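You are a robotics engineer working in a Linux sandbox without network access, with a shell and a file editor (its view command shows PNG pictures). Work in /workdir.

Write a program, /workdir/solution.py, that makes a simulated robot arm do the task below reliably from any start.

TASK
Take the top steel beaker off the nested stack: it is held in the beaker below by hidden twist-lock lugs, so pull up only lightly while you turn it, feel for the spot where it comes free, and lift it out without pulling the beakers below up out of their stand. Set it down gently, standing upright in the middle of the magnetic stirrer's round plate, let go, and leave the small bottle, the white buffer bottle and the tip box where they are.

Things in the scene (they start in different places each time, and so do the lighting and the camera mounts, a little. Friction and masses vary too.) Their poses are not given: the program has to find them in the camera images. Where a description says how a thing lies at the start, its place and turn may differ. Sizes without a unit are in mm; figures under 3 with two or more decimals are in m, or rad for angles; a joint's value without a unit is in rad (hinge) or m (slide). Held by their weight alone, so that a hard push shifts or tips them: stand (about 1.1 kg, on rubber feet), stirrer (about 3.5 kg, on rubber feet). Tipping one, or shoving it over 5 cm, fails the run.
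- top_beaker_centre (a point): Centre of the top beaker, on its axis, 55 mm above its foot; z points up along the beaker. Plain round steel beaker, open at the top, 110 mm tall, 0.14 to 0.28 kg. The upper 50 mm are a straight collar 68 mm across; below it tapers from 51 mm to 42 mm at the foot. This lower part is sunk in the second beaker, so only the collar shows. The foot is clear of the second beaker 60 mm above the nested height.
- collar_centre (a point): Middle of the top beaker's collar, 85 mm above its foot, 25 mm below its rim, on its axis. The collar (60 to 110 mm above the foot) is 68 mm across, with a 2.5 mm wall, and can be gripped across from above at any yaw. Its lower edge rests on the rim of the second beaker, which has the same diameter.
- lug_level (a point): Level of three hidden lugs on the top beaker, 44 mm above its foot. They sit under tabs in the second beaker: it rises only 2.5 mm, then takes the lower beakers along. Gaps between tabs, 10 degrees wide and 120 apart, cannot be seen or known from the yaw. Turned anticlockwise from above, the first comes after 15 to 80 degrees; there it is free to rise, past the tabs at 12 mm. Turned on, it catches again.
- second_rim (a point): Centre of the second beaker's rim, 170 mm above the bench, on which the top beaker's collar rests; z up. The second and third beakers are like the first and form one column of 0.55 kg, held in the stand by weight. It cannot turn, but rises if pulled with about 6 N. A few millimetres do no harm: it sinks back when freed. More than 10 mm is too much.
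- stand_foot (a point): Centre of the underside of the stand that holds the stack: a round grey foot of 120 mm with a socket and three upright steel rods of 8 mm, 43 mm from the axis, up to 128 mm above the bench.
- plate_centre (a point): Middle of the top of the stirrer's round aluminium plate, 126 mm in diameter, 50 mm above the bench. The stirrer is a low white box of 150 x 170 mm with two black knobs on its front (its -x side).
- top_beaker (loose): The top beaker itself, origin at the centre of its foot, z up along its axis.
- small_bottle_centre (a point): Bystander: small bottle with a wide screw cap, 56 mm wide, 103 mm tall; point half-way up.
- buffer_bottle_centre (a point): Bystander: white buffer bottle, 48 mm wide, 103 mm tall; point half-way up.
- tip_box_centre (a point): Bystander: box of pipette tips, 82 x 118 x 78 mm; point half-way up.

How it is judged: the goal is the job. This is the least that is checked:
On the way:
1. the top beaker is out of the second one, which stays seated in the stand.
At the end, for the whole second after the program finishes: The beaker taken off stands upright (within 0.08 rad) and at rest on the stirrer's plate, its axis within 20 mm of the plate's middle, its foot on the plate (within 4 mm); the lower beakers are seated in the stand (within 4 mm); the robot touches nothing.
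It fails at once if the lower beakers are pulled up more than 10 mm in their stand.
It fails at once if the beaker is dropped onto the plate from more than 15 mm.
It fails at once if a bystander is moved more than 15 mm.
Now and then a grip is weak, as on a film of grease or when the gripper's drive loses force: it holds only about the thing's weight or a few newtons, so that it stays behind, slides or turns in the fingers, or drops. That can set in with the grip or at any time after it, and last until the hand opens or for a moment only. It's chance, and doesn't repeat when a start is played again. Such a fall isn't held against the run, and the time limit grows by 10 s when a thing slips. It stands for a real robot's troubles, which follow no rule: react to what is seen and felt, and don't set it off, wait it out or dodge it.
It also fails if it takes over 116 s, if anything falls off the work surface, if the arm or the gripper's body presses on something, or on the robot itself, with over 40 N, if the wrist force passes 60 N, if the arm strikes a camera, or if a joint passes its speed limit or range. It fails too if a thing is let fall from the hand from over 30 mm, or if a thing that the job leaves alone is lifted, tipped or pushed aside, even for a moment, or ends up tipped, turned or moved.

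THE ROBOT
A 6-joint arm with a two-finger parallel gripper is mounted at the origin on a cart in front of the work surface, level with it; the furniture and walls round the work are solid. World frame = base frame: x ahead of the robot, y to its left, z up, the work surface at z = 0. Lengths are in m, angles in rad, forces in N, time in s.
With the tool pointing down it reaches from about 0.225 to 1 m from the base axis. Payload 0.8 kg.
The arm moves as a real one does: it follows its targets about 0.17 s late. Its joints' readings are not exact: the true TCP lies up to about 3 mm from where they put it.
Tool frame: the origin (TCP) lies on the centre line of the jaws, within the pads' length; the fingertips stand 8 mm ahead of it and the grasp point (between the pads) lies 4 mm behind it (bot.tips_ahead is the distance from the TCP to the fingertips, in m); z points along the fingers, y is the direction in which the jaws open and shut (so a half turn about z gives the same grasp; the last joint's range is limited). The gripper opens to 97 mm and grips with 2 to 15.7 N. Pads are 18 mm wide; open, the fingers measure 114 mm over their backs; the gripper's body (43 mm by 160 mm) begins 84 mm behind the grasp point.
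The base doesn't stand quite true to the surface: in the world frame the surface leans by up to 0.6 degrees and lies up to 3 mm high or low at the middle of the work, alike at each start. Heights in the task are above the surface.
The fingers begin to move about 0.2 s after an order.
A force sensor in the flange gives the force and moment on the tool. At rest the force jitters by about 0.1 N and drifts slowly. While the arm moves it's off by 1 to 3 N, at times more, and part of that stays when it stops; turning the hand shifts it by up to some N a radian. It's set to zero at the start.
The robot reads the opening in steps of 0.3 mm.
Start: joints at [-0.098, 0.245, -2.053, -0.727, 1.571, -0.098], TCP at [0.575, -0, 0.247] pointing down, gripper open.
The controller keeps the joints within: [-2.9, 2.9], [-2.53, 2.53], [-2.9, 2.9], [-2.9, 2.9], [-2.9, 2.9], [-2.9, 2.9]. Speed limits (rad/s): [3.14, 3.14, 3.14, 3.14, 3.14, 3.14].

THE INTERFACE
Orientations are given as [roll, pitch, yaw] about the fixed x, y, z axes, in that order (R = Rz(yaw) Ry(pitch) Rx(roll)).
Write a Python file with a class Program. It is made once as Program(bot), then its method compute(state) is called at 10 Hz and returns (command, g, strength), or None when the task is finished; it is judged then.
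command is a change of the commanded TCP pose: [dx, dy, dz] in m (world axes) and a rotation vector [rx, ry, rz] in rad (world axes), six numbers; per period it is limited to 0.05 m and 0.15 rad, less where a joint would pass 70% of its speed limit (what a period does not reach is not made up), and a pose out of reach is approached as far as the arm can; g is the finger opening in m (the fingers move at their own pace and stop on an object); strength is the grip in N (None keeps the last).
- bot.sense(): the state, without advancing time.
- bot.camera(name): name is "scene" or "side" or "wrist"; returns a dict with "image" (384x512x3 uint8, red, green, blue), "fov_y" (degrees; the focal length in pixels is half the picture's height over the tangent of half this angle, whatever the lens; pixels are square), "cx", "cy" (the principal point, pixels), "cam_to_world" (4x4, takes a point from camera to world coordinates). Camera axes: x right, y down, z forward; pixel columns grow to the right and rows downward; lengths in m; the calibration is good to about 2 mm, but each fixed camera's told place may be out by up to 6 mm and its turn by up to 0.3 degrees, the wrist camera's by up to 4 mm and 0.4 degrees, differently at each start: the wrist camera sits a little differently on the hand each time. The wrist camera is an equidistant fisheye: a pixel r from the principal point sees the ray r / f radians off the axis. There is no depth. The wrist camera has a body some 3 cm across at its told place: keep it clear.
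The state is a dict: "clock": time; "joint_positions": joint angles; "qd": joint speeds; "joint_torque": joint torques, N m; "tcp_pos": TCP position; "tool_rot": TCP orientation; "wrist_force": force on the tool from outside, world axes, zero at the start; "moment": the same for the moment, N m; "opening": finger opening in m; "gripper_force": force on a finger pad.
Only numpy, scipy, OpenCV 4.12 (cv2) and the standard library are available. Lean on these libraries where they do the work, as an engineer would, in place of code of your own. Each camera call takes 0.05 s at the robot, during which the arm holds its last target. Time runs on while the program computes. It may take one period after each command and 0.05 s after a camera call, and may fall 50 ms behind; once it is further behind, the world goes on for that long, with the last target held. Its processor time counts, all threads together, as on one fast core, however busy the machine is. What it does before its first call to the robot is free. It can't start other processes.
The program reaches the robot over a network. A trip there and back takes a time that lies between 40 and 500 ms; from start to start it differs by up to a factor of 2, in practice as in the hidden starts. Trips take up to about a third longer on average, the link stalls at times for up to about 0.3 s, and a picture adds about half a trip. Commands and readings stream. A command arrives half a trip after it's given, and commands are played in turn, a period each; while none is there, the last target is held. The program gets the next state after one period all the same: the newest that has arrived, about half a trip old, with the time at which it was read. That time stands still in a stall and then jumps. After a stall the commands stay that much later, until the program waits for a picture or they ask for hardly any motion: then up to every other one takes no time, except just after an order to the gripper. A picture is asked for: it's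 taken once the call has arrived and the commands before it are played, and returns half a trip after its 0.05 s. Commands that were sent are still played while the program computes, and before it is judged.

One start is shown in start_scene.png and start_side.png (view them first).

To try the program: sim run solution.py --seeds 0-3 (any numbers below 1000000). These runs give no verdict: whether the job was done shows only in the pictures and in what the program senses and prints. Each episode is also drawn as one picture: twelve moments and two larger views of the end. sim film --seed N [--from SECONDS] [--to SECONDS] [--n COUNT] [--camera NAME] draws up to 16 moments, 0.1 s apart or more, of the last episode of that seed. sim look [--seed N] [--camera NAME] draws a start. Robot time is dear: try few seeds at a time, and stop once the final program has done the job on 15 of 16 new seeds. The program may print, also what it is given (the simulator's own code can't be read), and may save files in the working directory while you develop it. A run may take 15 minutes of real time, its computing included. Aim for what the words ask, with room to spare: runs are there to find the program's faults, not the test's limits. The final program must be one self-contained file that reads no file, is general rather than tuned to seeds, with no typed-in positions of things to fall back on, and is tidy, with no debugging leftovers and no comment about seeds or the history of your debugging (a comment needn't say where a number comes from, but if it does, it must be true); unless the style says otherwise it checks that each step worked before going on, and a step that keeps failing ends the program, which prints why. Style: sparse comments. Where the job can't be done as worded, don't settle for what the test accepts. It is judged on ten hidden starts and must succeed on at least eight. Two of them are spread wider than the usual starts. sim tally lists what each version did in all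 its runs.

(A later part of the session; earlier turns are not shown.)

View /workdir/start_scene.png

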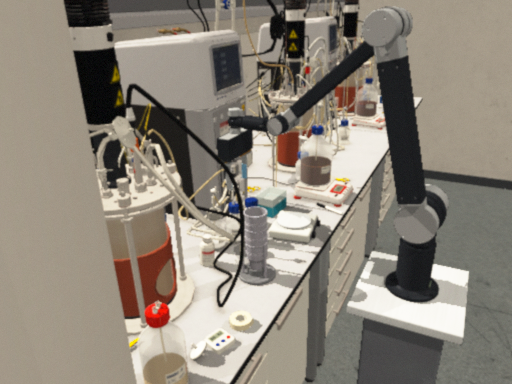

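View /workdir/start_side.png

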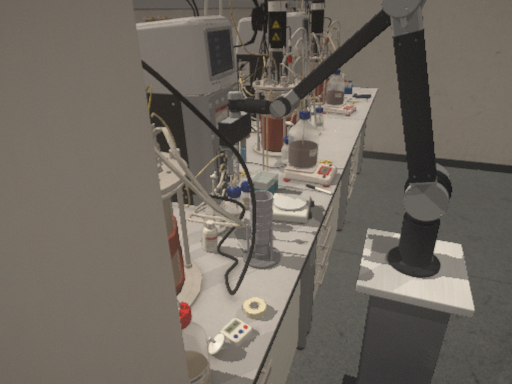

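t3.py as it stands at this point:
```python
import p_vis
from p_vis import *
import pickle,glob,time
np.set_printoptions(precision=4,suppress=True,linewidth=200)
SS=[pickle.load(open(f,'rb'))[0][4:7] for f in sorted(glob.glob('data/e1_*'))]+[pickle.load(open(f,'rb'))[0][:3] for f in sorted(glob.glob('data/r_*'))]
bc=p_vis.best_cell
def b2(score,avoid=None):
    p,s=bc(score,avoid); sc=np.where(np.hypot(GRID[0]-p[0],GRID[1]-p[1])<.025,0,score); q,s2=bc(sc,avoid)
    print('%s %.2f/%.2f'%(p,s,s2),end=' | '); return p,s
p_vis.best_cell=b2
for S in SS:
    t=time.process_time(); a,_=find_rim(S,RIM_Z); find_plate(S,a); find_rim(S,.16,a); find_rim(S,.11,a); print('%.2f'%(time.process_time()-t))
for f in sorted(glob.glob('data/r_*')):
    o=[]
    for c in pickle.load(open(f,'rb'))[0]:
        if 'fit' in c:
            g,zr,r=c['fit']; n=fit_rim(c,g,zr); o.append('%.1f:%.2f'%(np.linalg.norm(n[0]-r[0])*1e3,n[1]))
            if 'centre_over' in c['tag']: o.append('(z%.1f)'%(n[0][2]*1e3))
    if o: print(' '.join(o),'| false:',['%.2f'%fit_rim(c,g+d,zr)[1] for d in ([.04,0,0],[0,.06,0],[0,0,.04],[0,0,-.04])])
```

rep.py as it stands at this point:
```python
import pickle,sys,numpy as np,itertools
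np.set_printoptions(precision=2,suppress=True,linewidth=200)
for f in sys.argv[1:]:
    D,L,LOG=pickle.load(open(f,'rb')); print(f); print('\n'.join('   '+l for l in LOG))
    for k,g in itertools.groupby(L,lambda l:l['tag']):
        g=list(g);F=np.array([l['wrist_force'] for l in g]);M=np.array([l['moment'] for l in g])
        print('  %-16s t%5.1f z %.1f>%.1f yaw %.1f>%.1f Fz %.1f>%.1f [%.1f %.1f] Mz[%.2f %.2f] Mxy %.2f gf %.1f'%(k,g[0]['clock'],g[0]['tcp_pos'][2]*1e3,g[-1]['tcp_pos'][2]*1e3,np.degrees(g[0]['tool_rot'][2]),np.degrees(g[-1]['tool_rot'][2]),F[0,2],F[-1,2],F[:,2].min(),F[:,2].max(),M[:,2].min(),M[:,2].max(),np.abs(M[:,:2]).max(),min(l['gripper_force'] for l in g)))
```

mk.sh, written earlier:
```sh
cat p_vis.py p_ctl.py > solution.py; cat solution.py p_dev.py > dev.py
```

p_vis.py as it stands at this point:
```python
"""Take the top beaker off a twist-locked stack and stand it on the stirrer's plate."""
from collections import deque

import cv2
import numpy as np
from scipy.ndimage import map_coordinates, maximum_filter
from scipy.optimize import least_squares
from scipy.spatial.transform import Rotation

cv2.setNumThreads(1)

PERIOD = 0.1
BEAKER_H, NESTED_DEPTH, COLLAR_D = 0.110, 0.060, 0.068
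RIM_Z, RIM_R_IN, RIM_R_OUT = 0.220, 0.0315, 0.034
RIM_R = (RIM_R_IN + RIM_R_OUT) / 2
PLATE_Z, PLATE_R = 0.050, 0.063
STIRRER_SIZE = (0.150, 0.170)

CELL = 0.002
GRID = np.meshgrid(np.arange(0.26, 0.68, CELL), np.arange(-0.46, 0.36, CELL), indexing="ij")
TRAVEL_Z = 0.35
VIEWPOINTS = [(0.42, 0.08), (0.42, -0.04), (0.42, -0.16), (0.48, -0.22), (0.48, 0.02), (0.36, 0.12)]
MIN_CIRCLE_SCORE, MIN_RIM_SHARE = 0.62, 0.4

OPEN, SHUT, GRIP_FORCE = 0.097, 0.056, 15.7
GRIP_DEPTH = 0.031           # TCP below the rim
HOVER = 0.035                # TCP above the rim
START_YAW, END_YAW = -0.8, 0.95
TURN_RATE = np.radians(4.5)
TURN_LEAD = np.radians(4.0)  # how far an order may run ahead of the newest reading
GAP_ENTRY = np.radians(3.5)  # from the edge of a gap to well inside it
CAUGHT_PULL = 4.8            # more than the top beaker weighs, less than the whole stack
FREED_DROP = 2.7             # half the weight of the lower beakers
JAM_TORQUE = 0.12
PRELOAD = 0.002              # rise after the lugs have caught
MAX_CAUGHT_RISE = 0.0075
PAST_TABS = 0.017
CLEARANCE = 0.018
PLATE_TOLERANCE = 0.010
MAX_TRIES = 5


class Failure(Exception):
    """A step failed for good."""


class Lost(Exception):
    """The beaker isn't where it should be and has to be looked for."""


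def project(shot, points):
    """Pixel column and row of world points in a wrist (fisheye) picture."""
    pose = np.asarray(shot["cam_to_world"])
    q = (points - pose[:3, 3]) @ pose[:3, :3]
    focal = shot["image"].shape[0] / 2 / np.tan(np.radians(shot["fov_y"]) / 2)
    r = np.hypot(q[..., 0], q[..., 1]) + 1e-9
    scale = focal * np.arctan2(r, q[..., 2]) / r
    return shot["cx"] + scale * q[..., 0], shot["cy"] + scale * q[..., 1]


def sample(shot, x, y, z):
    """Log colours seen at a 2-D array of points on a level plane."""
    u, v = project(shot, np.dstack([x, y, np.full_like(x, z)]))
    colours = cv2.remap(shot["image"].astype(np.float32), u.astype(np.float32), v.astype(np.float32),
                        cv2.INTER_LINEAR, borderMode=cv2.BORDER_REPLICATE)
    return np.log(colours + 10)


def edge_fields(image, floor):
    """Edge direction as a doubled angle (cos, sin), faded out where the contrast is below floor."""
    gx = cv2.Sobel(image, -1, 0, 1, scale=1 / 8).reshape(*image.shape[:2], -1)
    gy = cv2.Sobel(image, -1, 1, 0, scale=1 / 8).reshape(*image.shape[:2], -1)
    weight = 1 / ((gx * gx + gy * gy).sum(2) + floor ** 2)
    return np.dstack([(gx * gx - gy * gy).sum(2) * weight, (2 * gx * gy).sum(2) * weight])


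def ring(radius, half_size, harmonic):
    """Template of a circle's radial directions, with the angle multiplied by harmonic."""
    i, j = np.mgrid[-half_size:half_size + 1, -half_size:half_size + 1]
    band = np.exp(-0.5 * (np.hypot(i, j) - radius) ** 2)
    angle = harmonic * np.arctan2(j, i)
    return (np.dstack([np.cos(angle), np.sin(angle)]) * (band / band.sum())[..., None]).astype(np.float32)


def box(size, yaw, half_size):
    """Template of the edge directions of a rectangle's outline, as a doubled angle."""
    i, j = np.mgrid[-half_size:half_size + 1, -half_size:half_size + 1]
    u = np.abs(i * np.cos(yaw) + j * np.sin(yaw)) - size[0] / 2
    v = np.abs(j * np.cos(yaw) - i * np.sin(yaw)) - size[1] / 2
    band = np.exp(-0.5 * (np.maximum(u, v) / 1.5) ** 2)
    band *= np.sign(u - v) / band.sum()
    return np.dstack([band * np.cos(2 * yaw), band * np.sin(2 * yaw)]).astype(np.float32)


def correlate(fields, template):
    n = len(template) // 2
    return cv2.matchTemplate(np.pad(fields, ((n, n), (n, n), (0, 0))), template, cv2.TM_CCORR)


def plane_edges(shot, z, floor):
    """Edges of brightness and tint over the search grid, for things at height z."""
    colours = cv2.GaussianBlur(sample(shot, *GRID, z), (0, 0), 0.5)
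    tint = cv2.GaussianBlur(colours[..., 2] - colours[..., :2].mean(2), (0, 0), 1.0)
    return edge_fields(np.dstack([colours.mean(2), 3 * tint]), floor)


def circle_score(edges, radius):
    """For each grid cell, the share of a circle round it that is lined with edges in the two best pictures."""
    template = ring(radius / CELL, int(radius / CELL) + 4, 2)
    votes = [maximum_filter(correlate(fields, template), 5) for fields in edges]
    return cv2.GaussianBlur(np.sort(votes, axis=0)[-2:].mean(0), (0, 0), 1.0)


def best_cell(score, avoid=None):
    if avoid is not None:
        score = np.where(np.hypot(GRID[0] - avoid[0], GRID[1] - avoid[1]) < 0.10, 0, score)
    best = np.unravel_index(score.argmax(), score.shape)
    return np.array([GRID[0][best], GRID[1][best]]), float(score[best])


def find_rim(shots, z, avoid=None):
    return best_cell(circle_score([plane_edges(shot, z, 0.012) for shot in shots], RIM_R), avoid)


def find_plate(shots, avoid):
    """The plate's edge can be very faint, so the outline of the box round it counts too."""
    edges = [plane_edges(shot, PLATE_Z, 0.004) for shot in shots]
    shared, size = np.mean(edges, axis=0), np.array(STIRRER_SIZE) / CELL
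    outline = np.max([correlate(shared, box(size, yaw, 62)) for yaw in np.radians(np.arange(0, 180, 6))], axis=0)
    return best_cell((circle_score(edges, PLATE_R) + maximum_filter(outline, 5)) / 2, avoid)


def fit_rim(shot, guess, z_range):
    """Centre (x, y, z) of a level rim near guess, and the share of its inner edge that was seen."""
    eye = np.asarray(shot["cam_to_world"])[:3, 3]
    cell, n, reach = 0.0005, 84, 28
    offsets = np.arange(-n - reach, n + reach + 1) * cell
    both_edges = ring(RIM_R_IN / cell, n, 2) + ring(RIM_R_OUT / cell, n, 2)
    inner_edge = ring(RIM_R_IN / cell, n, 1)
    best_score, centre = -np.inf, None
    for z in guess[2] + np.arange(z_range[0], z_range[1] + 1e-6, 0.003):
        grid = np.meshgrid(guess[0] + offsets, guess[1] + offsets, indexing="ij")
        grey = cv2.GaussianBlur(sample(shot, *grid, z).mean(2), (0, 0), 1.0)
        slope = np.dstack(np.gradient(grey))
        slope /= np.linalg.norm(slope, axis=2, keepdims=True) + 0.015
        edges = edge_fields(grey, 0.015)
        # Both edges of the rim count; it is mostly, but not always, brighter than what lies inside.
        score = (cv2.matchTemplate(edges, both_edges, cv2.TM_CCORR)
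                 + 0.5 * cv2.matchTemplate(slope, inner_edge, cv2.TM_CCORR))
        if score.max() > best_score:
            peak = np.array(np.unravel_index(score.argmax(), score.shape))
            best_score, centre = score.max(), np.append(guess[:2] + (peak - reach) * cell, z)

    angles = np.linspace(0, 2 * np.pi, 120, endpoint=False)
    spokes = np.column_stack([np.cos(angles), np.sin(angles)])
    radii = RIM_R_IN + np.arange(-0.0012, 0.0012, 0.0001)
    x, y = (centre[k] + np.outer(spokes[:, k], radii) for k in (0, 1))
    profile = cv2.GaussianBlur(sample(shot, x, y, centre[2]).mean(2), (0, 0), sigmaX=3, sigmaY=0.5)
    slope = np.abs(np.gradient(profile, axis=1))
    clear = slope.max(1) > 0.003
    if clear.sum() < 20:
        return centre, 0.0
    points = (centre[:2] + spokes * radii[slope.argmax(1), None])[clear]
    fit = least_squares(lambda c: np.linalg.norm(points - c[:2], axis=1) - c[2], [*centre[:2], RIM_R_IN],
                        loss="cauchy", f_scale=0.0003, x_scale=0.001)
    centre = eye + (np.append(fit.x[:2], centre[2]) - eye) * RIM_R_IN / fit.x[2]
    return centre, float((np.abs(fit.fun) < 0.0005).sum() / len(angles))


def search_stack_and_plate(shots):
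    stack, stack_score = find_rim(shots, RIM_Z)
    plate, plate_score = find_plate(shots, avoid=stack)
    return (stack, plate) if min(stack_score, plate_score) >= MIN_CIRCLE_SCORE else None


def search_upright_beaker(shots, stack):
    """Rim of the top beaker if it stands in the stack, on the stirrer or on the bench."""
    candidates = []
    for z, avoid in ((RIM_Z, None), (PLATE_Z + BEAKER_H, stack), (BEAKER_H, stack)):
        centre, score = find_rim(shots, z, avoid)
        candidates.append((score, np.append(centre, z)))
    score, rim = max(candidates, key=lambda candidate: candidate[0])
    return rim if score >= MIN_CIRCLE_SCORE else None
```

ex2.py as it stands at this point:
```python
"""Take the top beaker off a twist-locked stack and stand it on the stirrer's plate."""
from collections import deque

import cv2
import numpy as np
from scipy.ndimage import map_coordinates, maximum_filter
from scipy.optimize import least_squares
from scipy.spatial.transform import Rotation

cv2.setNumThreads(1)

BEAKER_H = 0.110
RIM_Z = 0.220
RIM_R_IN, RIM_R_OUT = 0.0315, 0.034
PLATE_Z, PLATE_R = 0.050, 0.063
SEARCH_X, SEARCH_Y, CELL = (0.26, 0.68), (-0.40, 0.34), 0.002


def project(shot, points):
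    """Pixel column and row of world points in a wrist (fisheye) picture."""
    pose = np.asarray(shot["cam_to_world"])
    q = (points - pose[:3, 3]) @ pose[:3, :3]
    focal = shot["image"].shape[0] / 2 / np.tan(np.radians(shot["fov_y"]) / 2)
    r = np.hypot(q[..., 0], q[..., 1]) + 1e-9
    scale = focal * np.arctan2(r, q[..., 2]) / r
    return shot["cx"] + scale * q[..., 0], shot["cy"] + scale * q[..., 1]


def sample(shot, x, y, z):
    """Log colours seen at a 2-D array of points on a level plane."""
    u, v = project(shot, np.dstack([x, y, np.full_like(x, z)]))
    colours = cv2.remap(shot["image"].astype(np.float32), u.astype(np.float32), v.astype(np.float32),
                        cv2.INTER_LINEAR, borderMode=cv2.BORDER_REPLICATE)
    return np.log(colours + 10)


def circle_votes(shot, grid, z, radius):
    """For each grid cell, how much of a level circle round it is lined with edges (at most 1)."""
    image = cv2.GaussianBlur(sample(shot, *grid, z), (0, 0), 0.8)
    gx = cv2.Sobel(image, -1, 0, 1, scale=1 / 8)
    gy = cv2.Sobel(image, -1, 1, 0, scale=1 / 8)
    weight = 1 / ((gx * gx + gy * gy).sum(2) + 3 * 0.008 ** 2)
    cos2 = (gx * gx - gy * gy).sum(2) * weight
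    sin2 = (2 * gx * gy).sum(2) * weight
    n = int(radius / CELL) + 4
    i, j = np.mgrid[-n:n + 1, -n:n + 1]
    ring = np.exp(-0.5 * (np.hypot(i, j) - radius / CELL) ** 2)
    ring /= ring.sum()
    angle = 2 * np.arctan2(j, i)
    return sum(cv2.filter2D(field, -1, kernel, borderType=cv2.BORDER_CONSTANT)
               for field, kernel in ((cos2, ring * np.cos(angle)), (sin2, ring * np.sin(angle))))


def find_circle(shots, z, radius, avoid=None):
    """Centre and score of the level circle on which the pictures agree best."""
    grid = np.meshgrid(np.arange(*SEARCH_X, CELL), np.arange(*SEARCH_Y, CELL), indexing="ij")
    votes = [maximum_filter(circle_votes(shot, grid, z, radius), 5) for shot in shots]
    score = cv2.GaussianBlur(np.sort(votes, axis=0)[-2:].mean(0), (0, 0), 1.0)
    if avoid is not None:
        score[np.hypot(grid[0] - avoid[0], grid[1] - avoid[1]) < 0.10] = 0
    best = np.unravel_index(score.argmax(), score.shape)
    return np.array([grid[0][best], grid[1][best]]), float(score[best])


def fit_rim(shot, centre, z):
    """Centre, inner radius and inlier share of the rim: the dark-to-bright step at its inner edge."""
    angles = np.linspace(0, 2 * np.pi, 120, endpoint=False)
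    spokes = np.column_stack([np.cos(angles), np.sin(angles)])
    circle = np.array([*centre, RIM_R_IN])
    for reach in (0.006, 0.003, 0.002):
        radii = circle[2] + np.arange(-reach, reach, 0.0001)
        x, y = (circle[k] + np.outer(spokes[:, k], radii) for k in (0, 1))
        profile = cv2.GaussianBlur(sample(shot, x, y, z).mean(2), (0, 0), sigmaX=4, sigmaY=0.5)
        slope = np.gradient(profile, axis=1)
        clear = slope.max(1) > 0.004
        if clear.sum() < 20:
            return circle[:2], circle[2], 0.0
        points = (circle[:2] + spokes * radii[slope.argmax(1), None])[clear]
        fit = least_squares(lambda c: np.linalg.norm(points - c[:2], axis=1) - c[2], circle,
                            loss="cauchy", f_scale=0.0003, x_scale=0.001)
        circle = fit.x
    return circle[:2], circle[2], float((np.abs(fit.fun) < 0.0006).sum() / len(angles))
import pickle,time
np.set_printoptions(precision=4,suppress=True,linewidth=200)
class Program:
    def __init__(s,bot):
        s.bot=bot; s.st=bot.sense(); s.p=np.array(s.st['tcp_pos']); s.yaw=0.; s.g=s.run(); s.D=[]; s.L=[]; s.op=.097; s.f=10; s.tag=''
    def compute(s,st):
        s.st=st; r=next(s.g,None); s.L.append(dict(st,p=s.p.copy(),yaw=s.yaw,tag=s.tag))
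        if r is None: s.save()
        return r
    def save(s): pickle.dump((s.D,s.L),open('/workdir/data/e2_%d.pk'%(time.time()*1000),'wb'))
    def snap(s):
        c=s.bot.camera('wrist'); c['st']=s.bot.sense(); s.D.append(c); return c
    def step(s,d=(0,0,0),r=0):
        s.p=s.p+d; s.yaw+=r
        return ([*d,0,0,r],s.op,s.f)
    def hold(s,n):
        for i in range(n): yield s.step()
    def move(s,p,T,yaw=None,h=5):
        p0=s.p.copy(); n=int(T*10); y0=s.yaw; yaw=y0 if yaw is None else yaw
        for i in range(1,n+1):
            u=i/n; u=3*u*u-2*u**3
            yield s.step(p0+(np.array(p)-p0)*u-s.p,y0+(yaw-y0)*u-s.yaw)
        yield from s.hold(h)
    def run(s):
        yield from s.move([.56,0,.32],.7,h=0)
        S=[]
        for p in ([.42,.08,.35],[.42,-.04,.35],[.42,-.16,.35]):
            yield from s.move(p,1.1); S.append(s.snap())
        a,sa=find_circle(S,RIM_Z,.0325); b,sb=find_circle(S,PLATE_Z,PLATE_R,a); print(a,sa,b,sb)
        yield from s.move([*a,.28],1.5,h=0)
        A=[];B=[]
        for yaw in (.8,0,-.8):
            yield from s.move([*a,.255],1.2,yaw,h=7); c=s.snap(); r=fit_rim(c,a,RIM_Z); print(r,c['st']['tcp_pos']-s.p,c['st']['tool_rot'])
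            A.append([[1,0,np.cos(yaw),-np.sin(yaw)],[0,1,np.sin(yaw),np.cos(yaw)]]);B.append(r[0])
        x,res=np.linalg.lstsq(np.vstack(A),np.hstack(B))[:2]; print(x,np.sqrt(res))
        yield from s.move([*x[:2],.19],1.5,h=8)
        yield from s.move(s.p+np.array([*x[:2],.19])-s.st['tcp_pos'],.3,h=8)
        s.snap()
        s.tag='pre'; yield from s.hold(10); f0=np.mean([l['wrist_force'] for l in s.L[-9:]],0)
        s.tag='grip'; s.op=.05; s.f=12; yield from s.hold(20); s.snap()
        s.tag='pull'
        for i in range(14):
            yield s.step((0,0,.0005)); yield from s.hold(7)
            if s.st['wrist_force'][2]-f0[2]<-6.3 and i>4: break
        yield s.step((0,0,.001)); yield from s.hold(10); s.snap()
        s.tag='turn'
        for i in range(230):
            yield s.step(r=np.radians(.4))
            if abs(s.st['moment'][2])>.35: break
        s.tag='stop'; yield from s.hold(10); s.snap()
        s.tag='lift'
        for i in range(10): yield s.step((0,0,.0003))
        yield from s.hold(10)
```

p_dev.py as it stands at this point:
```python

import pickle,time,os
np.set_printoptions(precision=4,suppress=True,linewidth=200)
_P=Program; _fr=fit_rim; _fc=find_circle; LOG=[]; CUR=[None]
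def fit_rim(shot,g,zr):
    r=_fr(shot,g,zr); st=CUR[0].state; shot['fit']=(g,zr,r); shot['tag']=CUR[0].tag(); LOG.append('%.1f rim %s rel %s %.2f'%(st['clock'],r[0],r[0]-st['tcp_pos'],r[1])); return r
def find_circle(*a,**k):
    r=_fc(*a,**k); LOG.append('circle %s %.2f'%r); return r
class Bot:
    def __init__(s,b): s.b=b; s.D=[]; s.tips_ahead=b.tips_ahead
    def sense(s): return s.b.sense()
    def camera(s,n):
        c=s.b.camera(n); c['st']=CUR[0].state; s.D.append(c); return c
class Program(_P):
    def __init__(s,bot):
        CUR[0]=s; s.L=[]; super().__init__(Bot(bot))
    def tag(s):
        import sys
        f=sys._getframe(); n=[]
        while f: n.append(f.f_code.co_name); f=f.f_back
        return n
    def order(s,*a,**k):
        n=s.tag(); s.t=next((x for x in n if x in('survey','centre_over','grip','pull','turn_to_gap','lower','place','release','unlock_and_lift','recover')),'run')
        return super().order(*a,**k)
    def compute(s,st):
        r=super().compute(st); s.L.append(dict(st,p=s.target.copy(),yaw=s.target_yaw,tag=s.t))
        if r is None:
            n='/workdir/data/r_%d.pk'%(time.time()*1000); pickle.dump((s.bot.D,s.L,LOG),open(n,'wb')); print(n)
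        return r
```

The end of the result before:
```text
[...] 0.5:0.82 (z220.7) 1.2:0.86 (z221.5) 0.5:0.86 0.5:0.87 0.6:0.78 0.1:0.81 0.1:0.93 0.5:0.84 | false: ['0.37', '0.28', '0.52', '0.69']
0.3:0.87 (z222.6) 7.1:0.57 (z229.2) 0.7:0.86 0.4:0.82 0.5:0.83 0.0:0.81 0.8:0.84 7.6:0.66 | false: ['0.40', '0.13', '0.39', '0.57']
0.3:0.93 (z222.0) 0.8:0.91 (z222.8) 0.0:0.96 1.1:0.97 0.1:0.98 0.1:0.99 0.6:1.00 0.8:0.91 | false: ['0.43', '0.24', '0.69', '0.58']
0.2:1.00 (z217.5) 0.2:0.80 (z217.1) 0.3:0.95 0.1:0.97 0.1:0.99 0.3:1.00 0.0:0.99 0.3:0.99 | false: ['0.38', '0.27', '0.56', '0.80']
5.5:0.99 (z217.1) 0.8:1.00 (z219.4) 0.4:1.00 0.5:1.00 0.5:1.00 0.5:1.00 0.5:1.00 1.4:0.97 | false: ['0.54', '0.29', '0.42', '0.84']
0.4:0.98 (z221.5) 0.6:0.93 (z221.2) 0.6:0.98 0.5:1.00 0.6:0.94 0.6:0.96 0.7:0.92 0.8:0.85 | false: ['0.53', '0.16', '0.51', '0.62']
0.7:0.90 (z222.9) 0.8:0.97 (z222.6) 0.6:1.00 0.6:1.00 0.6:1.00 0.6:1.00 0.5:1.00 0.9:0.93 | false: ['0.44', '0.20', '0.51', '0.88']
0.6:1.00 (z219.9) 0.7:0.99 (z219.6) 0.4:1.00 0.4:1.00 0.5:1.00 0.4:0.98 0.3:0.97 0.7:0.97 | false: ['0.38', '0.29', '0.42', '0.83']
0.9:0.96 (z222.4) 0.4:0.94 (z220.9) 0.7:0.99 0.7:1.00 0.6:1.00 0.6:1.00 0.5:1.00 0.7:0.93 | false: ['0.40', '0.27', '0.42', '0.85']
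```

```bash
cd /workdir; cat > t4.py <<'E'
from p_vis import *
import pickle
D=pickle.load(open('data/r_1799222388175.pk','rb'))[0]
r=[]
for c in (D[4],D[-1]):
    im=cv2.resize(c['image'][:,:,::-1],None,fx=6,fy=6,interpolation=cv2.INTER_CUBIC); ce=fit_rim(c,*c['fit'][:2])[0]
    for R in (.0315,.034):
        t=np.linspace(0,6.28,40);u,v=project(c,ce+np.c_[R*np.cos(t),R*np.sin(t),0*t])
        for x,y in zip(u,v): cv2.circle(im,(int(x*6+3),int(y*6+3)),2,(0,0,255),-1)
    r.append(im[150*6:290*6,200*6:340*6])
cv2.imwrite('m.png',np.hstack(r))
E
python3 t4.py
```

View /workdir/m.png

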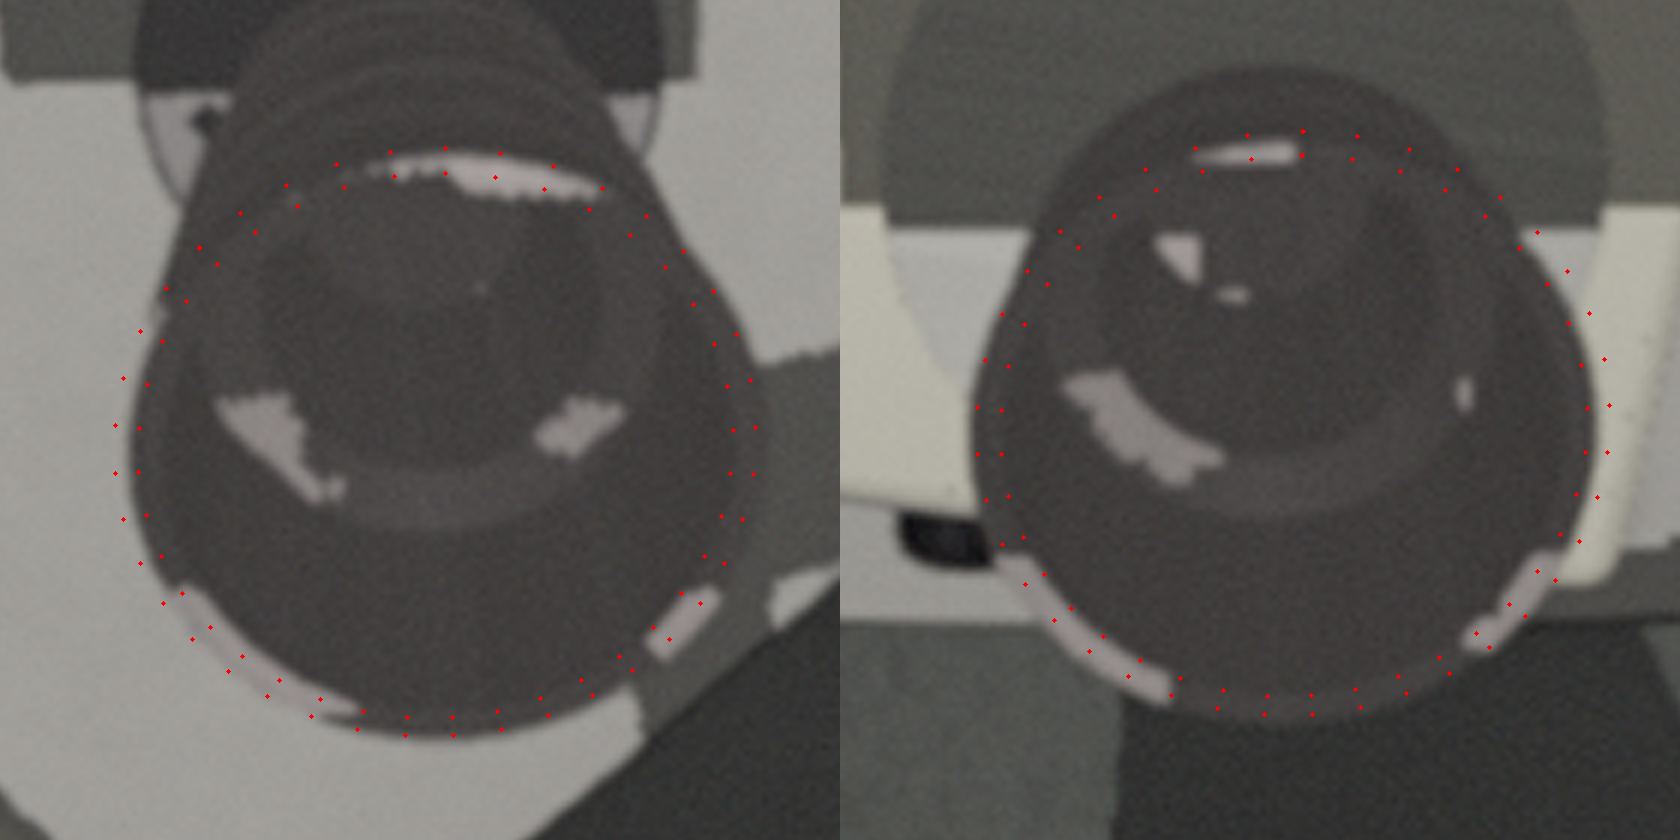

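```bash
cd /workdir; cat > t5.py <<'E'
from p_vis import *
import pickle,glob
angles = np.linspace(0, 2 * np.pi, 120, endpoint=False);spokes = np.column_stack([np.cos(angles), np.sin(angles)])
radii=np.arange(.029,.038,.0001)
for f in sorted(glob.glob('data/r_*')):
    o=[]
    for c in pickle.load(open(f,'rb'))[0]:
        if 'fit' in c and c['fit'][2][1]>.8:
            ce=c['fit'][2][0]; x, y = (ce[k] + np.outer(spokes[:, k], radii) for k in (0, 1))
            p=cv2.GaussianBlur(sample(c,x,y,ce[2]).mean(2),(0,0),sigmaX=3,sigmaY=.5); s=np.abs(np.gradient(p,axis=1))
            o.append('%.1f/%.1f'%(1e3*np.median(radii[:40][s[:,:40].argmax(1)]),1e3*np.median(radii[40:][s[:,40:].argmax(1)])))
    print(o)
E
python3 t5.py
```

```text
['31.4/35.3', '31.4/35.5', '31.4/35.3', '31.5/35.7']
['31.4/35.0', '31.3/35.4', '31.4/35.4', '31.4/35.5', '31.4/35.3']
['31.4/35.2', '31.3/35.3', '31.5/35.6', '31.6/35.8', '31.5/35.7', '31.5/35.7', '31.4/35.6', '31.3/35.3']
['31.6/35.7', '31.6/35.3', '31.5/35.4', '31.5/35.8', '31.5/35.8', '31.5/35.7', '31.5/35.7', '31.5/35.5']
[]
['31.3/35.5', '31.4/35.9', '31.4/35.7', '31.4/35.6', '31.4/35.6', '31.5/35.6', '31.4/35.3']
['31.3/35.4', '31.3/35.5', '31.3/35.6', '31.3/35.7', '31.3/35.4', '31.3/35.4', '31.3/35.4', '31.4/35.5']
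['31.4/35.7', '31.3/35.5', '31.4/35.6', '31.3/35.6', '31.4/35.7', '31.4/35.5', '31.4/35.7', '31.3/35.6']
['31.5/35.9', '31.4/35.7', '31.4/35.6', '31.4/35.6', '31.4/35.6', '31.4/35.6', '31.4/35.5']
['31.3/35.3', '31.5/35.7', '31.3/35.6', '31.3/35.7', '31.4/35.4', '31.3/35.5', '31.4/35.5', '31.4/35.6']
```

```bash
cd /workdir; python3 - <<'E'
s=open('p_vis.py').read()
s=s.replace('RIM_Z, RIM_R_IN, RIM_R_OUT = 0.220, 0.0315, 0.034\n','RIM_Z = 0.220\nRIM_R_IN, RIM_R_OUT = 0.0315, 0.0355  # edges of the rim as they appear in the pictures\n')
a=s.index('def fit_rim');b=s.index('def search_stack')
s=s[:a]+'''def refine_rim(shot, centre):
    """Fit both edges of a roughly known rim. Returns its centre and the share of the edges that fit."""
    angles = np.linspace(0, 2 * np.pi, 120, endpoint=False)
    spokes = np.column_stack([np.cos(angles), np.sin(angles)])
    points, sizes = [], []
    for radius in (RIM_R_IN, RIM_R_OUT):
        radii = radius + np.arange(-0.0016, 0.0016, 0.0001)
        x, y = (centre[k] + np.outer(spokes[:, k], radii) for k in (0, 1))
        profile = cv2.GaussianBlur(sample(shot, x, y, centre[2]).mean(2), (0, 0), sigmaX=3, sigmaY=1)
        slope = np.abs(np.gradient(profile, axis=1))
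        clear = slope.max(1) > 0.002
        points.append((centre[:2] + spokes * radii[slope.argmax(1), None])[clear])
        sizes.append(np.full(clear.sum(), radius))
    points, sizes = np.concatenate(points), np.concatenate(sizes)
    if len(points) < 40:
        return centre, 0.0
    fit = least_squares(lambda c: np.linalg.norm(points - c[:2], axis=1) - c[2] * sizes, [*centre[:2], 1.0],
                        loss="cauchy", f_scale=0.0003, x_scale=[0.001, 0.001, 0.03])
    eye = np.asarray(shot["cam_to_world"])[:3, 3]
    centre = eye + (np.append(fit.x[:2], centre[2]) - eye) / fit.x[2]
    return centre, float((np.abs(fit.fun) < 0.0004).sum() / (2 * len(angles)))


def fit_rim(shot, guess, z_range):
    """Centre (x, y, z) of a level rim near guess, and the share of its edges that fit."""
    cell, n, reach = 0.0006, 64, 24
    offsets = np.arange(-n - reach, n + reach + 1) * cell
    grid = np.meshgrid(guess[0] + offsets, guess[1] + offsets, indexing="ij")
    template = ring(RIM_R_IN / cell, n, 2) + ring(RIM_R_OUT / cell, n, 2)
    candidates = []
    for z in guess[2] + np.arange(z_range[0], z_range[1] + 1e-6, 0.003):
        grey = cv2.GaussianBlur(sample(shot, *grid, z).mean(2), (0, 0), 1.0)
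        score = cv2.matchTemplate(edge_fields(grey, 0.008), template, cv2.TM_CCORR)
        peak = np.array(np.unravel_index(score.argmax(), score.shape))
        candidates.append((score.max(), np.append(guess[:2] + (peak - reach) * cell, z)))
    candidates.sort(key=lambda candidate: -candidate[0])
    return max((refine_rim(shot, centre) for _, centre in candidates[:3]), key=lambda fit: fit[1])


'''+s[b:]
open('p_vis.py','w').write(s)
E
python3 t3.py
```

```text
[ 0.486 -0.224] 0.82/0.42 | [0.424 0.076] 0.72/0.39 | [ 0.59 -0.11] 0.44/0.39 | [ 0.61 -0.14] 0.58/0.41 | 0.47
[ 0.424 -0.024] 0.79/0.43 | [ 0.464 -0.236] 0.72/0.41 | [ 0.584 -0.132] 0.48/0.42 | [ 0.602 -0.156] 0.63/0.44 | 0.44
[ 0.502 -0.246] 0.87/0.49 | [0.462 0.072] 0.73/0.37 | [ 0.6   -0.206] 0.50/0.47 | [ 0.604 -0.136] 0.64/0.43 | 0.43
[0.516 0.098] 0.84/0.40 | [ 0.452 -0.196] 0.74/0.37 | [ 0.582 -0.096] 0.45/0.43 | [ 0.592 -0.134] 0.58/0.43 | 0.44
[ 0.424 -0.026] 0.83/0.42 | [ 0.464 -0.238] 0.70/0.40 | [ 0.586 -0.152] 0.44/0.44 | [ 0.6   -0.158] 0.61/0.45 | 0.44
[ 0.486 -0.222] 0.83/0.47 | [0.424 0.074] 0.75/0.38 | [ 0.596 -0.112] 0.46/0.40 | [ 0.608 -0.14 ] 0.55/0.43 | 0.45
[ 0.502 -0.246] 0.85/0.49 | [0.462 0.07 ] 0.73/0.38 | [ 0.602 -0.214] 0.47/0.46 | [ 0.604 -0.142] 0.59/0.43 | 0.43
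[0.516 0.098] 0.81/0.38 | [ 0.452 -0.196] 0.75/0.39 | [ 0.584 -0.1  ] 0.45/0.41 | [ 0.592 -0.134] 0.58/0.45 | 0.43
[0.502 0.196] 0.82/0.43 | [ 0.398 -0.158] 0.61/0.38 | [ 0.578 -0.212] 0.44/0.41 | [ 0.628 -0.142] 0.46/0.43 | 0.42
[ 0.53 -0.35] 0.69/0.41 | [0.462 0.068] 0.67/0.41 | [ 0.49  -0.144] 0.45/0.44 | [ 0.626 -0.128] 0.45/0.44 | 0.42
[ 0.438 -0.256] 0.84/0.43 | [0.418 0.024] 0.66/0.36 | [ 0.598 -0.102] 0.42/0.42 | [ 0.62  -0.124] 0.52/0.47 | 0.42
[0.436 0.082] 0.87/0.47 | [ 0.412 -0.136] 0.59/0.37 | [ 0.576 -0.202] 0.48/0.44 | [ 0.584 -0.15 ] 0.49/0.42 | 0.43
[0.404 0.144] 0.90/0.39 | [ 0.43 -0.26] 0.80/0.48 | [ 0.564 -0.23 ] 0.47/0.44 | [ 0.6   -0.144] 0.61/0.44 | 0.43
[ 0.424 -0.17 ] 0.88/0.41 | [0.49  0.082] 0.53/0.33 | [ 0.576 -0.236] 0.46/0.43 | [ 0.598 -0.154] 0.54/0.41 | 0.42
1.5:0.83 (z221.6) 3.2:0.77 (z219.8) 1.7:0.83 1.2:0.82 1.7:0.82 0.6:0.83 0.8:0.81 0.5:0.81 | false: ['0.35', '0.22', '0.28', '0.45']
0.3:0.82 (z222.2) 1.7:0.73 (z221.6) 0.8:0.86 0.1:0.82 0.9:0.85 0.1:0.78 0.9:0.87 0.4:0.77 | false: ['0.29', '0.17', '0.34', '0.50']
0.9:0.91 (z221.1) 1.4:0.88 (z220.9) 0.9:0.91 0.8:0.85 0.7:0.85 0.4:0.91 0.2:0.89 1.7:0.90 | false: ['0.41', '0.20', '0.36', '0.56']
1.5:0.84 (z219.0) 1.3:0.67 (z218.5) 0.5:0.87 0.3:0.87 1.0:0.88 0.5:0.81 0.4:0.88 0.2:0.81 | false: ['0.31', '0.19', '0.37', '0.49']
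5.9:0.80 (z217.5) 1.0:0.90 (z217.7) 0.5:0.86 0.1:0.88 0.6:0.90 0.3:0.90 0.2:0.82 0.7:0.82 | false: ['0.42', '0.21', '0.42', '0.46']
1.5:0.87 (z220.5) 1.6:0.83 (z220.3) 0.7:0.90 0.7:0.90 0.2:0.92 0.7:0.85 0.2:0.88 0.4:0.81 | false: ['0.31', '0.19', '0.32', '0.55']
0.1:0.80 (z222.3) 0.4:0.96 (z222.1) 0.2:0.93 0.7:0.92 0.5:0.93 0.4:0.91 0.5:0.93 1.2:0.80 | false: ['0.30', '0.21', '0.29', '0.45']
0.5:0.90 (z219.9) 0.4:0.85 (z219.0) 0.6:0.95 0.4:0.92 0.3:0.94 0.2:0.95 0.2:0.88 0.5:0.87 | false: ['0.32', '0.28', '0.29', '0.54']
1.3:0.93 (z220.4) 0.2:0.87 (z220.3) 0.1:0.93 0.1:0.94 0.3:0.95 0.7:0.89 0.1:0.92 0.2:0.86 | false: ['0.31', '0.23', '0.30', '0.53']
```

```bash
cd /workdir; python3 - <<'E'
s=open('p_vis.py').read()
s=s.replace('[(0.42, 0.08), (0.42, -0.04), (0.42, -0.16), (0.48, -0.22), (0.48, 0.02), (0.36, 0.12)]','[(0.42, 0.10), (0.42, -0.06), (0.42, -0.22), (0.48, -0.26), (0.48, 0.02), (0.37, 0.14)]')
s=s.replace('MIN_CIRCLE_SCORE, MIN_RIM_SHARE = 0.62, 0.4','MIN_RIM_SCORE, MIN_PLATE_SCORE, MIN_RIM_SHARE = 0.70, 0.55, 0.52')
s=s.replace('''    return (stack, plate) if min(stack_score, plate_score) >= MIN_CIRCLE_SCORE else None''','''    allowance = 0.12 if len(shots) == len(VIEWPOINTS) else 0.0
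    if stack_score + allowance < MIN_RIM_SCORE or plate_score + allowance < MIN_PLATE_SCORE:
        return None
    return stack, plate''').replace('MIN_CIRCLE_SCORE','MIN_RIM_SCORE')
open('p_vis.py','w').write(s)
s=open('p_dev.py').read()
s=s.replace('_fc=find_circle','_fc=best_cell').replace('def find_circle','def best_cell')
open('p_dev.py','w').write(s)
E
sh mk.sh
cat > inj.py <<'E'
_Q=Program
class Program(_Q):
    done=False; n=0
    def compute(s,st):
        r=super().compute(st)
        if r is None: return r
        c,g,f=r
        if MODE=='weak':      # drive weak from part-way through the turn until the hand opens
            if s.t=='turn_to_gap' and not s.done: s.n+=1
            if s.n>20 and not s.done:
                f=2.0
                if not s.holding: s.done=True
        if MODE=='open':      # beaker falls back while a little way out of the stack
            if not s.done and s.t=='pull' and s.tcp[2]>s.z0+.012: s.n+=1
            if s.t=='grip': s.z0=s.tcp[2]
            if 0<s.n and not s.done:
                s.n+=1; g=.08
                if s.n>12: s.done=True
        return c,g,f
    def place(s,goal):
        if MODE=='off' and not s.done: s.done=True; goal=goal+[0.012,.018,0]
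        yield from super().place(goal)
E
for m in weak open off; do (cat dev.py; echo "MODE='$m'"; cat inj.py) > dev_$m.py; done
(sim run dev_weak.py --seeds 4; sim run dev_open.py --seeds 10; sim run dev_off.py --seeds 11) | tee out.txt; python3 rep.py $(grep -o '/workdir/data/r_.*pk' out.txt)
```

```text
seed 4: ran (89.55 s, 1.23 s of it while the program computed)
  peaks (forces smoothed over 0.04 s; joint_speed as a share of its limit): {'wrist_N': 8.18, 'joint_speed': 0.47}
  printed:
    The beaker isn't safely free (slipped 17 mm): taking a new grip
    The beaker stands on the plate
    /workdir/data/r_1799223030176.pk
seed 4 drawn, picture: /workdir/pics/film_17_4.png
1 run
seed 10: ran (86.55 s, 1.16 s of it while the program computed)
  peaks (forces smoothed over 0.04 s; joint_speed as a share of its limit): {'wrist_N': 7.67, 'joint_speed': 0.47}
  printed:
    The beaker isn't safely free (slipped 15 mm): taking a new grip
    The beaker stands on the plate
    /workdir/data/r_1799223114835.pk
seed 10 drawn, picture: /workdir/pics/film_18_10.png
1 run
seed 11: ran (82.72 s, 1.16 s of it while the program computed)
  peaks (forces smoothed over 0.04 s; joint_speed as a share of its limit): {'wrist_N': 7.57, 'joint_speed': 0.47}
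  printed:
    Looking again: the beaker isn't in the middle of the plate
    The beaker stands on the plate
    /workdir/data/r_1799223191137.pk
seed 11 drawn, picture: /workdir/pics/film_19_11.png
1 run
/workdir/data/r_1799223030176.pk
   circle [0.504 0.196] 0.83
   circle [ 0.398 -0.158] 0.58
   11.2 rim [0.504  0.2007 0.2161] rel [-0.      0.0048 -0.0389] 0.93
   14.1 rim [0.5029 0.2004 0.2153] rel [-0.0011  0.0044 -0.0397] 0.89
   19.4 rim [0.503  0.2006 0.2163] rel [-0.0003 -0.0004  0.0316] 0.88
   22.8 rim [0.5024 0.2006 0.2201] rel [-0.0006 -0.0004  0.0309] 0.88
   34.8 rim [0.5029 0.2007 0.2185] rel [-0.0004 -0.0004  0.0149] 0.88
   40.7 rim [0.503  0.2006 0.2157] rel [-0.0003 -0.0005 -0.0393] 0.86
   43.5 rim [0.5021 0.2002 0.2152] rel [-0.0012 -0.0008 -0.0398] 0.84
   48.9 rim [0.5017 0.2007 0.216 ] rel [-0.0006 -0.0003  0.0316] 0.88
   52.1 rim [0.5016 0.2006 0.2206] rel [-0.0004 -0.0004  0.0318] 0.88
   70.6 rim [0.5025 0.2    0.2334] rel [ 0.0001 -0.0006  0.0319] 0.95
   74.2 rim [0.5024 0.2004 0.2943] rel [ 0.     -0.0006  0.0318] 0.94
   79.4 rim [ 0.398  -0.1585  0.1746] rel [ 0.     -0.0006  0.0319] 0.97
   88.0 rim [ 0.3988 -0.1584  0.1566] rel [ 0.0009 -0.001  -0.0341] 0.93
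  survey           t  0.0 z 245.7>350.9 yaw -0.0>-0.0 Fz 0.0>-0.0 [-1.5 2.0] Mz[-0.01 0.01] Mxy 0.06 gf 0.0
  run              t  6.1 z 350.8>350.8 yaw -0.1>-0.1 Fz 0.0>0.0 [0.0 0.0] Mz[-0.00 -0.00] Mxy 0.02 gf 0.0
  centre_over      t  7.3 z 350.8>255.0 yaw 0.0>-41.0 Fz 0.2>0.7 [-1.0 1.7] Mz[-0.03 0.03] Mxy 0.07 gf 0.0
  grip             t 13.4 z 255.0>184.7 yaw -43.0>-45.8 Fz 0.2>0.1 [-0.5 0.8] Mz[-0.04 -0.02] Mxy 0.08 gf 0.0
  pull             t 18.8 z 184.7>188.9 yaw -45.8>-45.8 Fz 0.4>-7.3 [-7.7 0.5] Mz[-0.04 -0.02] Mxy 0.31 gf 15.7
  turn_to_gap      t 22.2 z 189.0>190.5 yaw -45.8>-34.6 Fz -7.6>-2.7 [-8.4 -2.4] Mz[-0.06 -0.02] Mxy 0.27 gf 2.0
  pull             t 26.5 z 190.5>201.6 yaw -34.5>-34.5 Fz -2.4>-5.1 [-6.0 -1.4] Mz[-0.03 -0.00] Mxy 0.09 gf 2.0
  lower            t 34.1 z 203.5>202.7 yaw -34.5>-34.5 Fz -5.3>-2.2 [-5.3 -2.2] Mz[-0.03 -0.01] Mxy 0.12 gf 2.0
  release          t 36.6 z 202.6>202.3 yaw -34.5>-34.5 Fz -2.4>-2.2 [-2.5 0.3] Mz[-0.03 -0.01] Mxy 0.20 gf 2.0
  run              t 37.5 z 203.8>204.1 yaw -34.5>-34.5 Fz -0.8>-0.5 [-0.9 -0.4] Mz[-0.03 -0.02] Mxy 0.06 gf 0.0
  centre_over      t 38.0 z 204.1>255.0 yaw -34.5>-39.4 Fz -0.7>0.1 [-1.5 0.9] Mz[-0.02 0.03] Mxy 0.07 gf 0.0
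  grip             t 42.8 z 255.0>184.5 yaw -42.5>-45.8 Fz 0.1>-0.4 [-0.9 1.1] Mz[-0.03 -0.02] Mxy 0.09 gf 0.0
  pull             t 48.2 z 184.5>188.6 yaw -45.8>-45.8 Fz -0.1>-8.5 [-8.7 -0.1] Mz[-0.03 -0.01] Mxy 0.51 gf 15.7
  turn_to_gap      t 51.4 z 188.7>189.6 yaw -45.8>4.3 Fz -8.7>-2.2 [-8.7 -1.2] Mz[-0.07 0.04] Mxy 0.22 gf 15.7
  pull             t 64.4 z 189.5>200.1 yaw 4.3>4.3 Fz -2.1>-2.2 [-2.7 -1.5] Mz[-0.01 0.01] Mxy 0.34 gf 15.7
  unlock_and_lift  t 69.9 z 200.6>260.0 yaw 4.3>4.3 Fz -2.4>-2.2 [-2.6 -1.4] Mz[-0.01 0.01] Mxy 0.04 gf 15.7
  place            t 73.5 z 261.4>142.7 yaw 4.3>0.0 Fz -2.3>-1.5 [-3.6 -0.7] Mz[-0.01 0.01] Mxy 0.06 gf 15.7
  lower            t 80.0 z 142.7>125.1 yaw 0.0>0.0 Fz -1.6>6.9 [-2.3 6.9] Mz[-0.01 0.01] Mxy 0.44 gf 15.7
  release          t 84.9 z 125.1>124.5 yaw 0.0>0.0 Fz 7.3>0.1 [0.1 8.0] Mz[-0.02 0.00] Mxy 0.45 gf 0.0
  place            t 85.7 z 124.4>137.9 yaw 0.0>0.0 Fz -0.1>-1.0 [-1.0 0.1] Mz[-0.00 0.00] Mxy 0.05 gf 0.0
  run              t 86.7 z 141.7>184.9 yaw 0.0>0.0 Fz -0.5>0.3 [-1.4 0.3] Mz[-0.01 0.00] Mxy 0.02 gf 0.0
/workdir/data/r_1799223114835.pk
   circle [0.502 0.136] 0.84
   circle [ 0.432 -0.272] 0.79
   11.1 rim [0.503  0.1372 0.2191] rel [ 0.001   0.0012 -0.036 ] 0.83
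   14.1 rim [0.5051 0.1406 0.2169] rel [ 0.0031  0.0046 -0.0381] 0.93
   19.5 rim [0.505  0.1413 0.2171] rel [-0.0007  0.0035  0.0302] 0.87
   23.2 rim [0.5049 0.1413 0.2216] rel [-0.0007  0.0034  0.0302] 0.85
   44.1 rim [0.5034 0.1393 0.2189] rel [-0.0022  0.0016  0.015 ] 0.84
   49.3 rim [0.5038 0.1374 0.218 ] rel [-0.0019 -0.0005 -0.0369] 0.77
   52.2 rim [0.5064 0.1412 0.2171] rel [ 0.0007  0.0033 -0.0378] 0.93
   57.8 rim [0.5064 0.1415 0.2178] rel [-0.0005  0.0035  0.0313] 0.90
   65.7 rim [0.5064 0.1416 0.2348] rel [-0.0005  0.0035  0.0312] 0.87
   69.6 rim [0.5064 0.1416 0.2959] rel [-0.0005  0.0035  0.0313] 0.85
   75.2 rim [ 0.4289 -0.2701  0.1756] rel [-0.0031  0.002   0.0306] 0.95
   85.0 rim [ 0.4326 -0.2718  0.1581] rel [-0.0025  0.002  -0.0348] 0.86
  survey           t  0.0 z 245.7>351.0 yaw 0.0>0.0 Fz 0.0>0.3 [-1.1 1.4] Mz[-0.02 0.01] Mxy 0.03 gf 0.0
  run              t  6.1 z 351.0>351.0 yaw -0.0>-0.0 Fz 0.3>0.3 [0.3 0.3] Mz[-0.01 -0.01] Mxy 0.01 gf 0.0
  centre_over      t  7.4 z 350.8>255.0 yaw 0.0>-38.3 Fz 0.3>0.2 [-1.5 1.0] Mz[-0.03 0.01] Mxy 0.05 gf 0.0
  grip             t 13.2 z 255.0>187.0 yaw -42.1>-45.8 Fz 0.4>0.0 [-0.6 1.2] Mz[-0.05 -0.02] Mxy 0.05 gf 0.0
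  pull             t 18.7 z 187.0>191.2 yaw -45.8>-45.8 Fz -0.4>-7.5 [-8.0 -0.3] Mz[-0.04 -0.02] Mxy 0.27 gf 15.7
  turn_to_gap      t 22.4 z 191.3>191.5 yaw -45.8>12.1 Fz -7.5>-1.2 [-8.3 -1.2] Mz[-0.07 0.03] Mxy 0.25 gf 15.7
  pull             t 37.7 z 191.4>202.8 yaw 12.2>12.2 Fz -1.7>-1.7 [-2.4 0.3] Mz[-0.02 0.02] Mxy 0.04 gf 0.0
  lower            t 43.5 z 203.1>203.7 yaw 12.2>12.2 Fz -2.1>-1.6 [-2.2 -1.4] Mz[0.01 0.02] Mxy 0.30 gf 15.7
  release          t 45.8 z 203.3>202.8 yaw 12.2>12.2 Fz -1.9>-0.4 [-1.9 0.8] Mz[-0.00 0.03] Mxy 0.30 gf 0.0
  run              t 46.9 z 202.8>202.8 yaw 12.2>12.2 Fz -0.2>-0.2 [-0.3 -0.1] Mz[0.00 0.01] Mxy 0.02 gf 0.0
  centre_over      t 47.4 z 202.8>255.0 yaw 12.2>-39.8 Fz -0.5>-0.2 [-0.8 0.5] Mz[-0.03 0.01] Mxy 0.05 gf 0.0
  grip             t 51.5 z 255.0>186.6 yaw -43.0>-45.9 Fz -0.2>0.0 [-0.5 0.5] Mz[-0.05 -0.02] Mxy 0.07 gf 0.0
  pull             t 57.0 z 186.6>202.3 yaw -45.9>-45.8 Fz 0.5>-1.7 [-2.7 1.1] Mz[-0.05 -0.01] Mxy 0.08 gf 15.7
  unlock_and_lift  t 64.9 z 202.6>263.1 yaw -45.8>-45.8 Fz -1.5>-2.0 [-2.7 -1.3] Mz[-0.05 -0.01] Mxy 0.07 gf 15.7
  place            t 68.7 z 263.9>145.0 yaw -45.8>-0.0 Fz -2.0>-1.6 [-3.4 -0.2] Mz[-0.06 0.01] Mxy 0.04 gf 15.7
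  lower            t 75.7 z 145.0>126.8 yaw 0.0>0.0 Fz -2.0>4.1 [-2.4 4.2] Mz[-0.03 0.02] Mxy 0.24 gf 15.7
  release          t 81.7 z 126.7>125.7 yaw 0.0>0.0 Fz 4.1>0.5 [-0.0 4.3] Mz[-0.01 0.01] Mxy 0.19 gf 0.0
  place            t 82.7 z 125.7>138.1 yaw 0.0>0.0 Fz 0.2>-0.2 [-0.6 0.5] Mz[-0.02 0.00] Mxy 0.02 gf 0.0
  run              t 83.7 z 147.3>188.8 yaw 0.0>0.0 Fz -0.4>0.0 [-0.5 0.3] Mz[-0.01 0.01] Mxy 0.02 gf 0.0
/workdir/data/r_1799223191137.pk
   circle [0.428 0.068] 0.79
   circle [ 0.466 -0.244] 0.76
   10.2 rim [0.431  0.0705 0.2169] rel [ 0.0029  0.0026 -0.0381] 0.80
   13.0 rim [0.4281 0.0758 0.2175] rel [ 0.0001  0.0078 -0.0375] 0.76
   18.1 rim [0.4282 0.0763 0.2182] rel [-0.0039  0.0018  0.032 ] 0.86
   22.3 rim [0.4282 0.0761 0.2232] rel [-0.0036  0.0016  0.0308] 0.93
   36.7 rim [0.4279 0.0731 0.2333] rel [-0.0042 -0.0013  0.0301] 0.82
   40.0 rim [0.4283 0.0732 0.2947] rel [-0.0039 -0.0012  0.0306] 0.96
   44.5 rim [ 0.4739 -0.2277  0.1743] rel [-0.0041 -0.0017  0.03  ] 0.83
   51.7 rim [ 0.4736 -0.2294  0.1474] rel [-0.0084 -0.0051 -0.0447] 0.47
   52.4 rim [ 0.4739 -0.2294  0.1483] rel [-0.0081 -0.0051 -0.0439] 0.49
   circle [ 0.46  -0.054] 0.42
   circle [ 0.478 -0.228] 0.87
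   circle [ 0.478 -0.23 ] 0.69
   62.7 rim [ 0.482  -0.2284  0.16  ] rel [ 0.0038 -0.0002 -0.0954] 0.74
   65.5 rim [ 0.4766 -0.2231  0.1541] rel [-0.0014  0.0049 -0.1009] 0.70
   73.1 rim [ 0.4633 -0.2456  0.1776] rel [-0.0027 -0.0015  0.0333] 0.93
   81.2 rim [ 0.466  -0.2452  0.1579] rel [-0.0027 -0.0028 -0.0342] 0.87
  survey           t  0.0 z 245.7>350.9 yaw -0.0>-0.1 Fz 0.0>-0.3 [-1.6 1.3] Mz[-0.02 0.01] Mxy 0.04 gf 0.0
  run              t  6.1 z 350.7>350.7 yaw -0.1>-0.1 Fz 0.6>0.6 [0.6 0.6] Mz[0.01 0.01] Mxy 0.03 gf 0.0
  centre_over      t  7.2 z 350.8>255.0 yaw 0.0>-42.3 Fz 0.2>0.4 [-0.6 1.5] Mz[-0.02 0.01] Mxy 0.03 gf 0.0
  grip             t 12.4 z 255.0>186.2 yaw -44.1>-45.8 Fz 0.3>-0.3 [-0.3 1.3] Mz[-0.01 0.01] Mxy 0.08 gf 0.0
  pull             t 17.6 z 186.2>192.4 yaw -45.8>-45.9 Fz 0.2>-7.3 [-7.6 0.8] Mz[-0.01 0.00] Mxy 0.29 gf 15.7
  turn_to_gap      t 21.6 z 192.4>193.0 yaw -45.9>-6.3 Fz -7.6>-1.2 [-8.2 -1.2] Mz[-0.05 0.08] Mxy 0.28 gf 15.7
  pull             t 32.1 z 193.0>201.9 yaw -6.2>-6.2 Fz -1.8>-2.0 [-2.1 -1.2] Mz[-0.01 0.01] Mxy 0.07 gf 15.7
  unlock_and_lift  t 36.1 z 202.1>260.8 yaw -6.2>-6.2 Fz -1.9>-2.0 [-2.9 -1.2] Mz[-0.01 0.01] Mxy 0.01 gf 15.7
  place            t 39.3 z 263.3>144.2 yaw -6.2>0.0 Fz -1.1>-1.1 [-2.3 -0.2] Mz[-0.01 0.01] Mxy 0.06 gf 15.7
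  lower            t 45.0 z 144.2>129.3 yaw 0.0>0.0 Fz -1.3>6.5 [-1.9 6.5] Mz[-0.03 0.00] Mxy 0.39 gf 15.7
  release          t 48.9 z 129.3>128.9 yaw 0.0>0.0 Fz 6.6>0.4 [0.2 6.8] Mz[-0.02 0.01] Mxy 0.43 gf 0.0
  place            t 49.7 z 128.7>137.6 yaw 0.0>0.0 Fz 0.9>-0.8 [-0.8 0.9] Mz[-0.01 0.01] Mxy 0.02 gf 0.0
  run              t 50.6 z 151.6>192.2 yaw 0.0>0.0 Fz 0.3>-0.1 [-0.7 1.0] Mz[-0.01 0.01] Mxy 0.01 gf 0.0
  release          t 52.6 z 192.2>192.2 yaw 0.0>0.0 Fz 0.1>0.1 [0.1 0.1] Mz[-0.00 -0.00] Mxy 0.00 gf 0.0
  survey           t 52.7 z 192.2>345.6 yaw 0.0>-0.1 Fz -0.2>0.8 [-1.0 1.4] Mz[-0.01 0.01] Mxy 0.05 gf 0.0
  centre_over      t 60.1 z 346.5>255.0 yaw -0.1>-36.7 Fz 0.8>0.8 [-0.5 1.7] Mz[-0.02 0.01] Mxy 0.03 gf 0.0
  grip             t 64.8 z 255.0>126.1 yaw -41.0>-45.8 Fz 0.5>0.3 [-0.6 1.3] Mz[-0.02 0.01] Mxy 0.03 gf 0.0
  run              t 70.1 z 126.1>126.1 yaw -45.8>-45.8 Fz 0.5>0.5 [0.3 0.6] Mz[-0.01 -0.00] Mxy 0.02 gf 15.7
  place            t 70.6 z 126.1>144.3 yaw -45.8>-0.0 Fz 0.6>-1.0 [-2.1 0.6] Mz[-0.02 0.01] Mxy 0.03 gf 15.7
  lower            t 73.6 z 144.3>126.0 yaw -0.0>0.0 Fz -0.9>6.7 [-1.8 6.7] Mz[-0.01 0.00] Mxy 0.31 gf 15.7
  release          t 78.1 z 126.0>125.4 yaw 0.0>0.0 Fz 7.4>0.9 [0.3 7.6] Mz[-0.01 0.00] Mxy 0.34 gf 0.0
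  place            t 79.0 z 125.3>139.2 yaw 0.0>0.0 Fz 0.8>-0.2 [-0.3 0.9] Mz[-0.00 0.01] Mxy 0.01 gf 0.0
  run              t 80.0 z 149.5>189.8 yaw 0.0>0.0 Fz 1.3>1.0 [-0.1 1.3] Mz[-0.01 0.00] Mxy 0.01 gf 0.0
```

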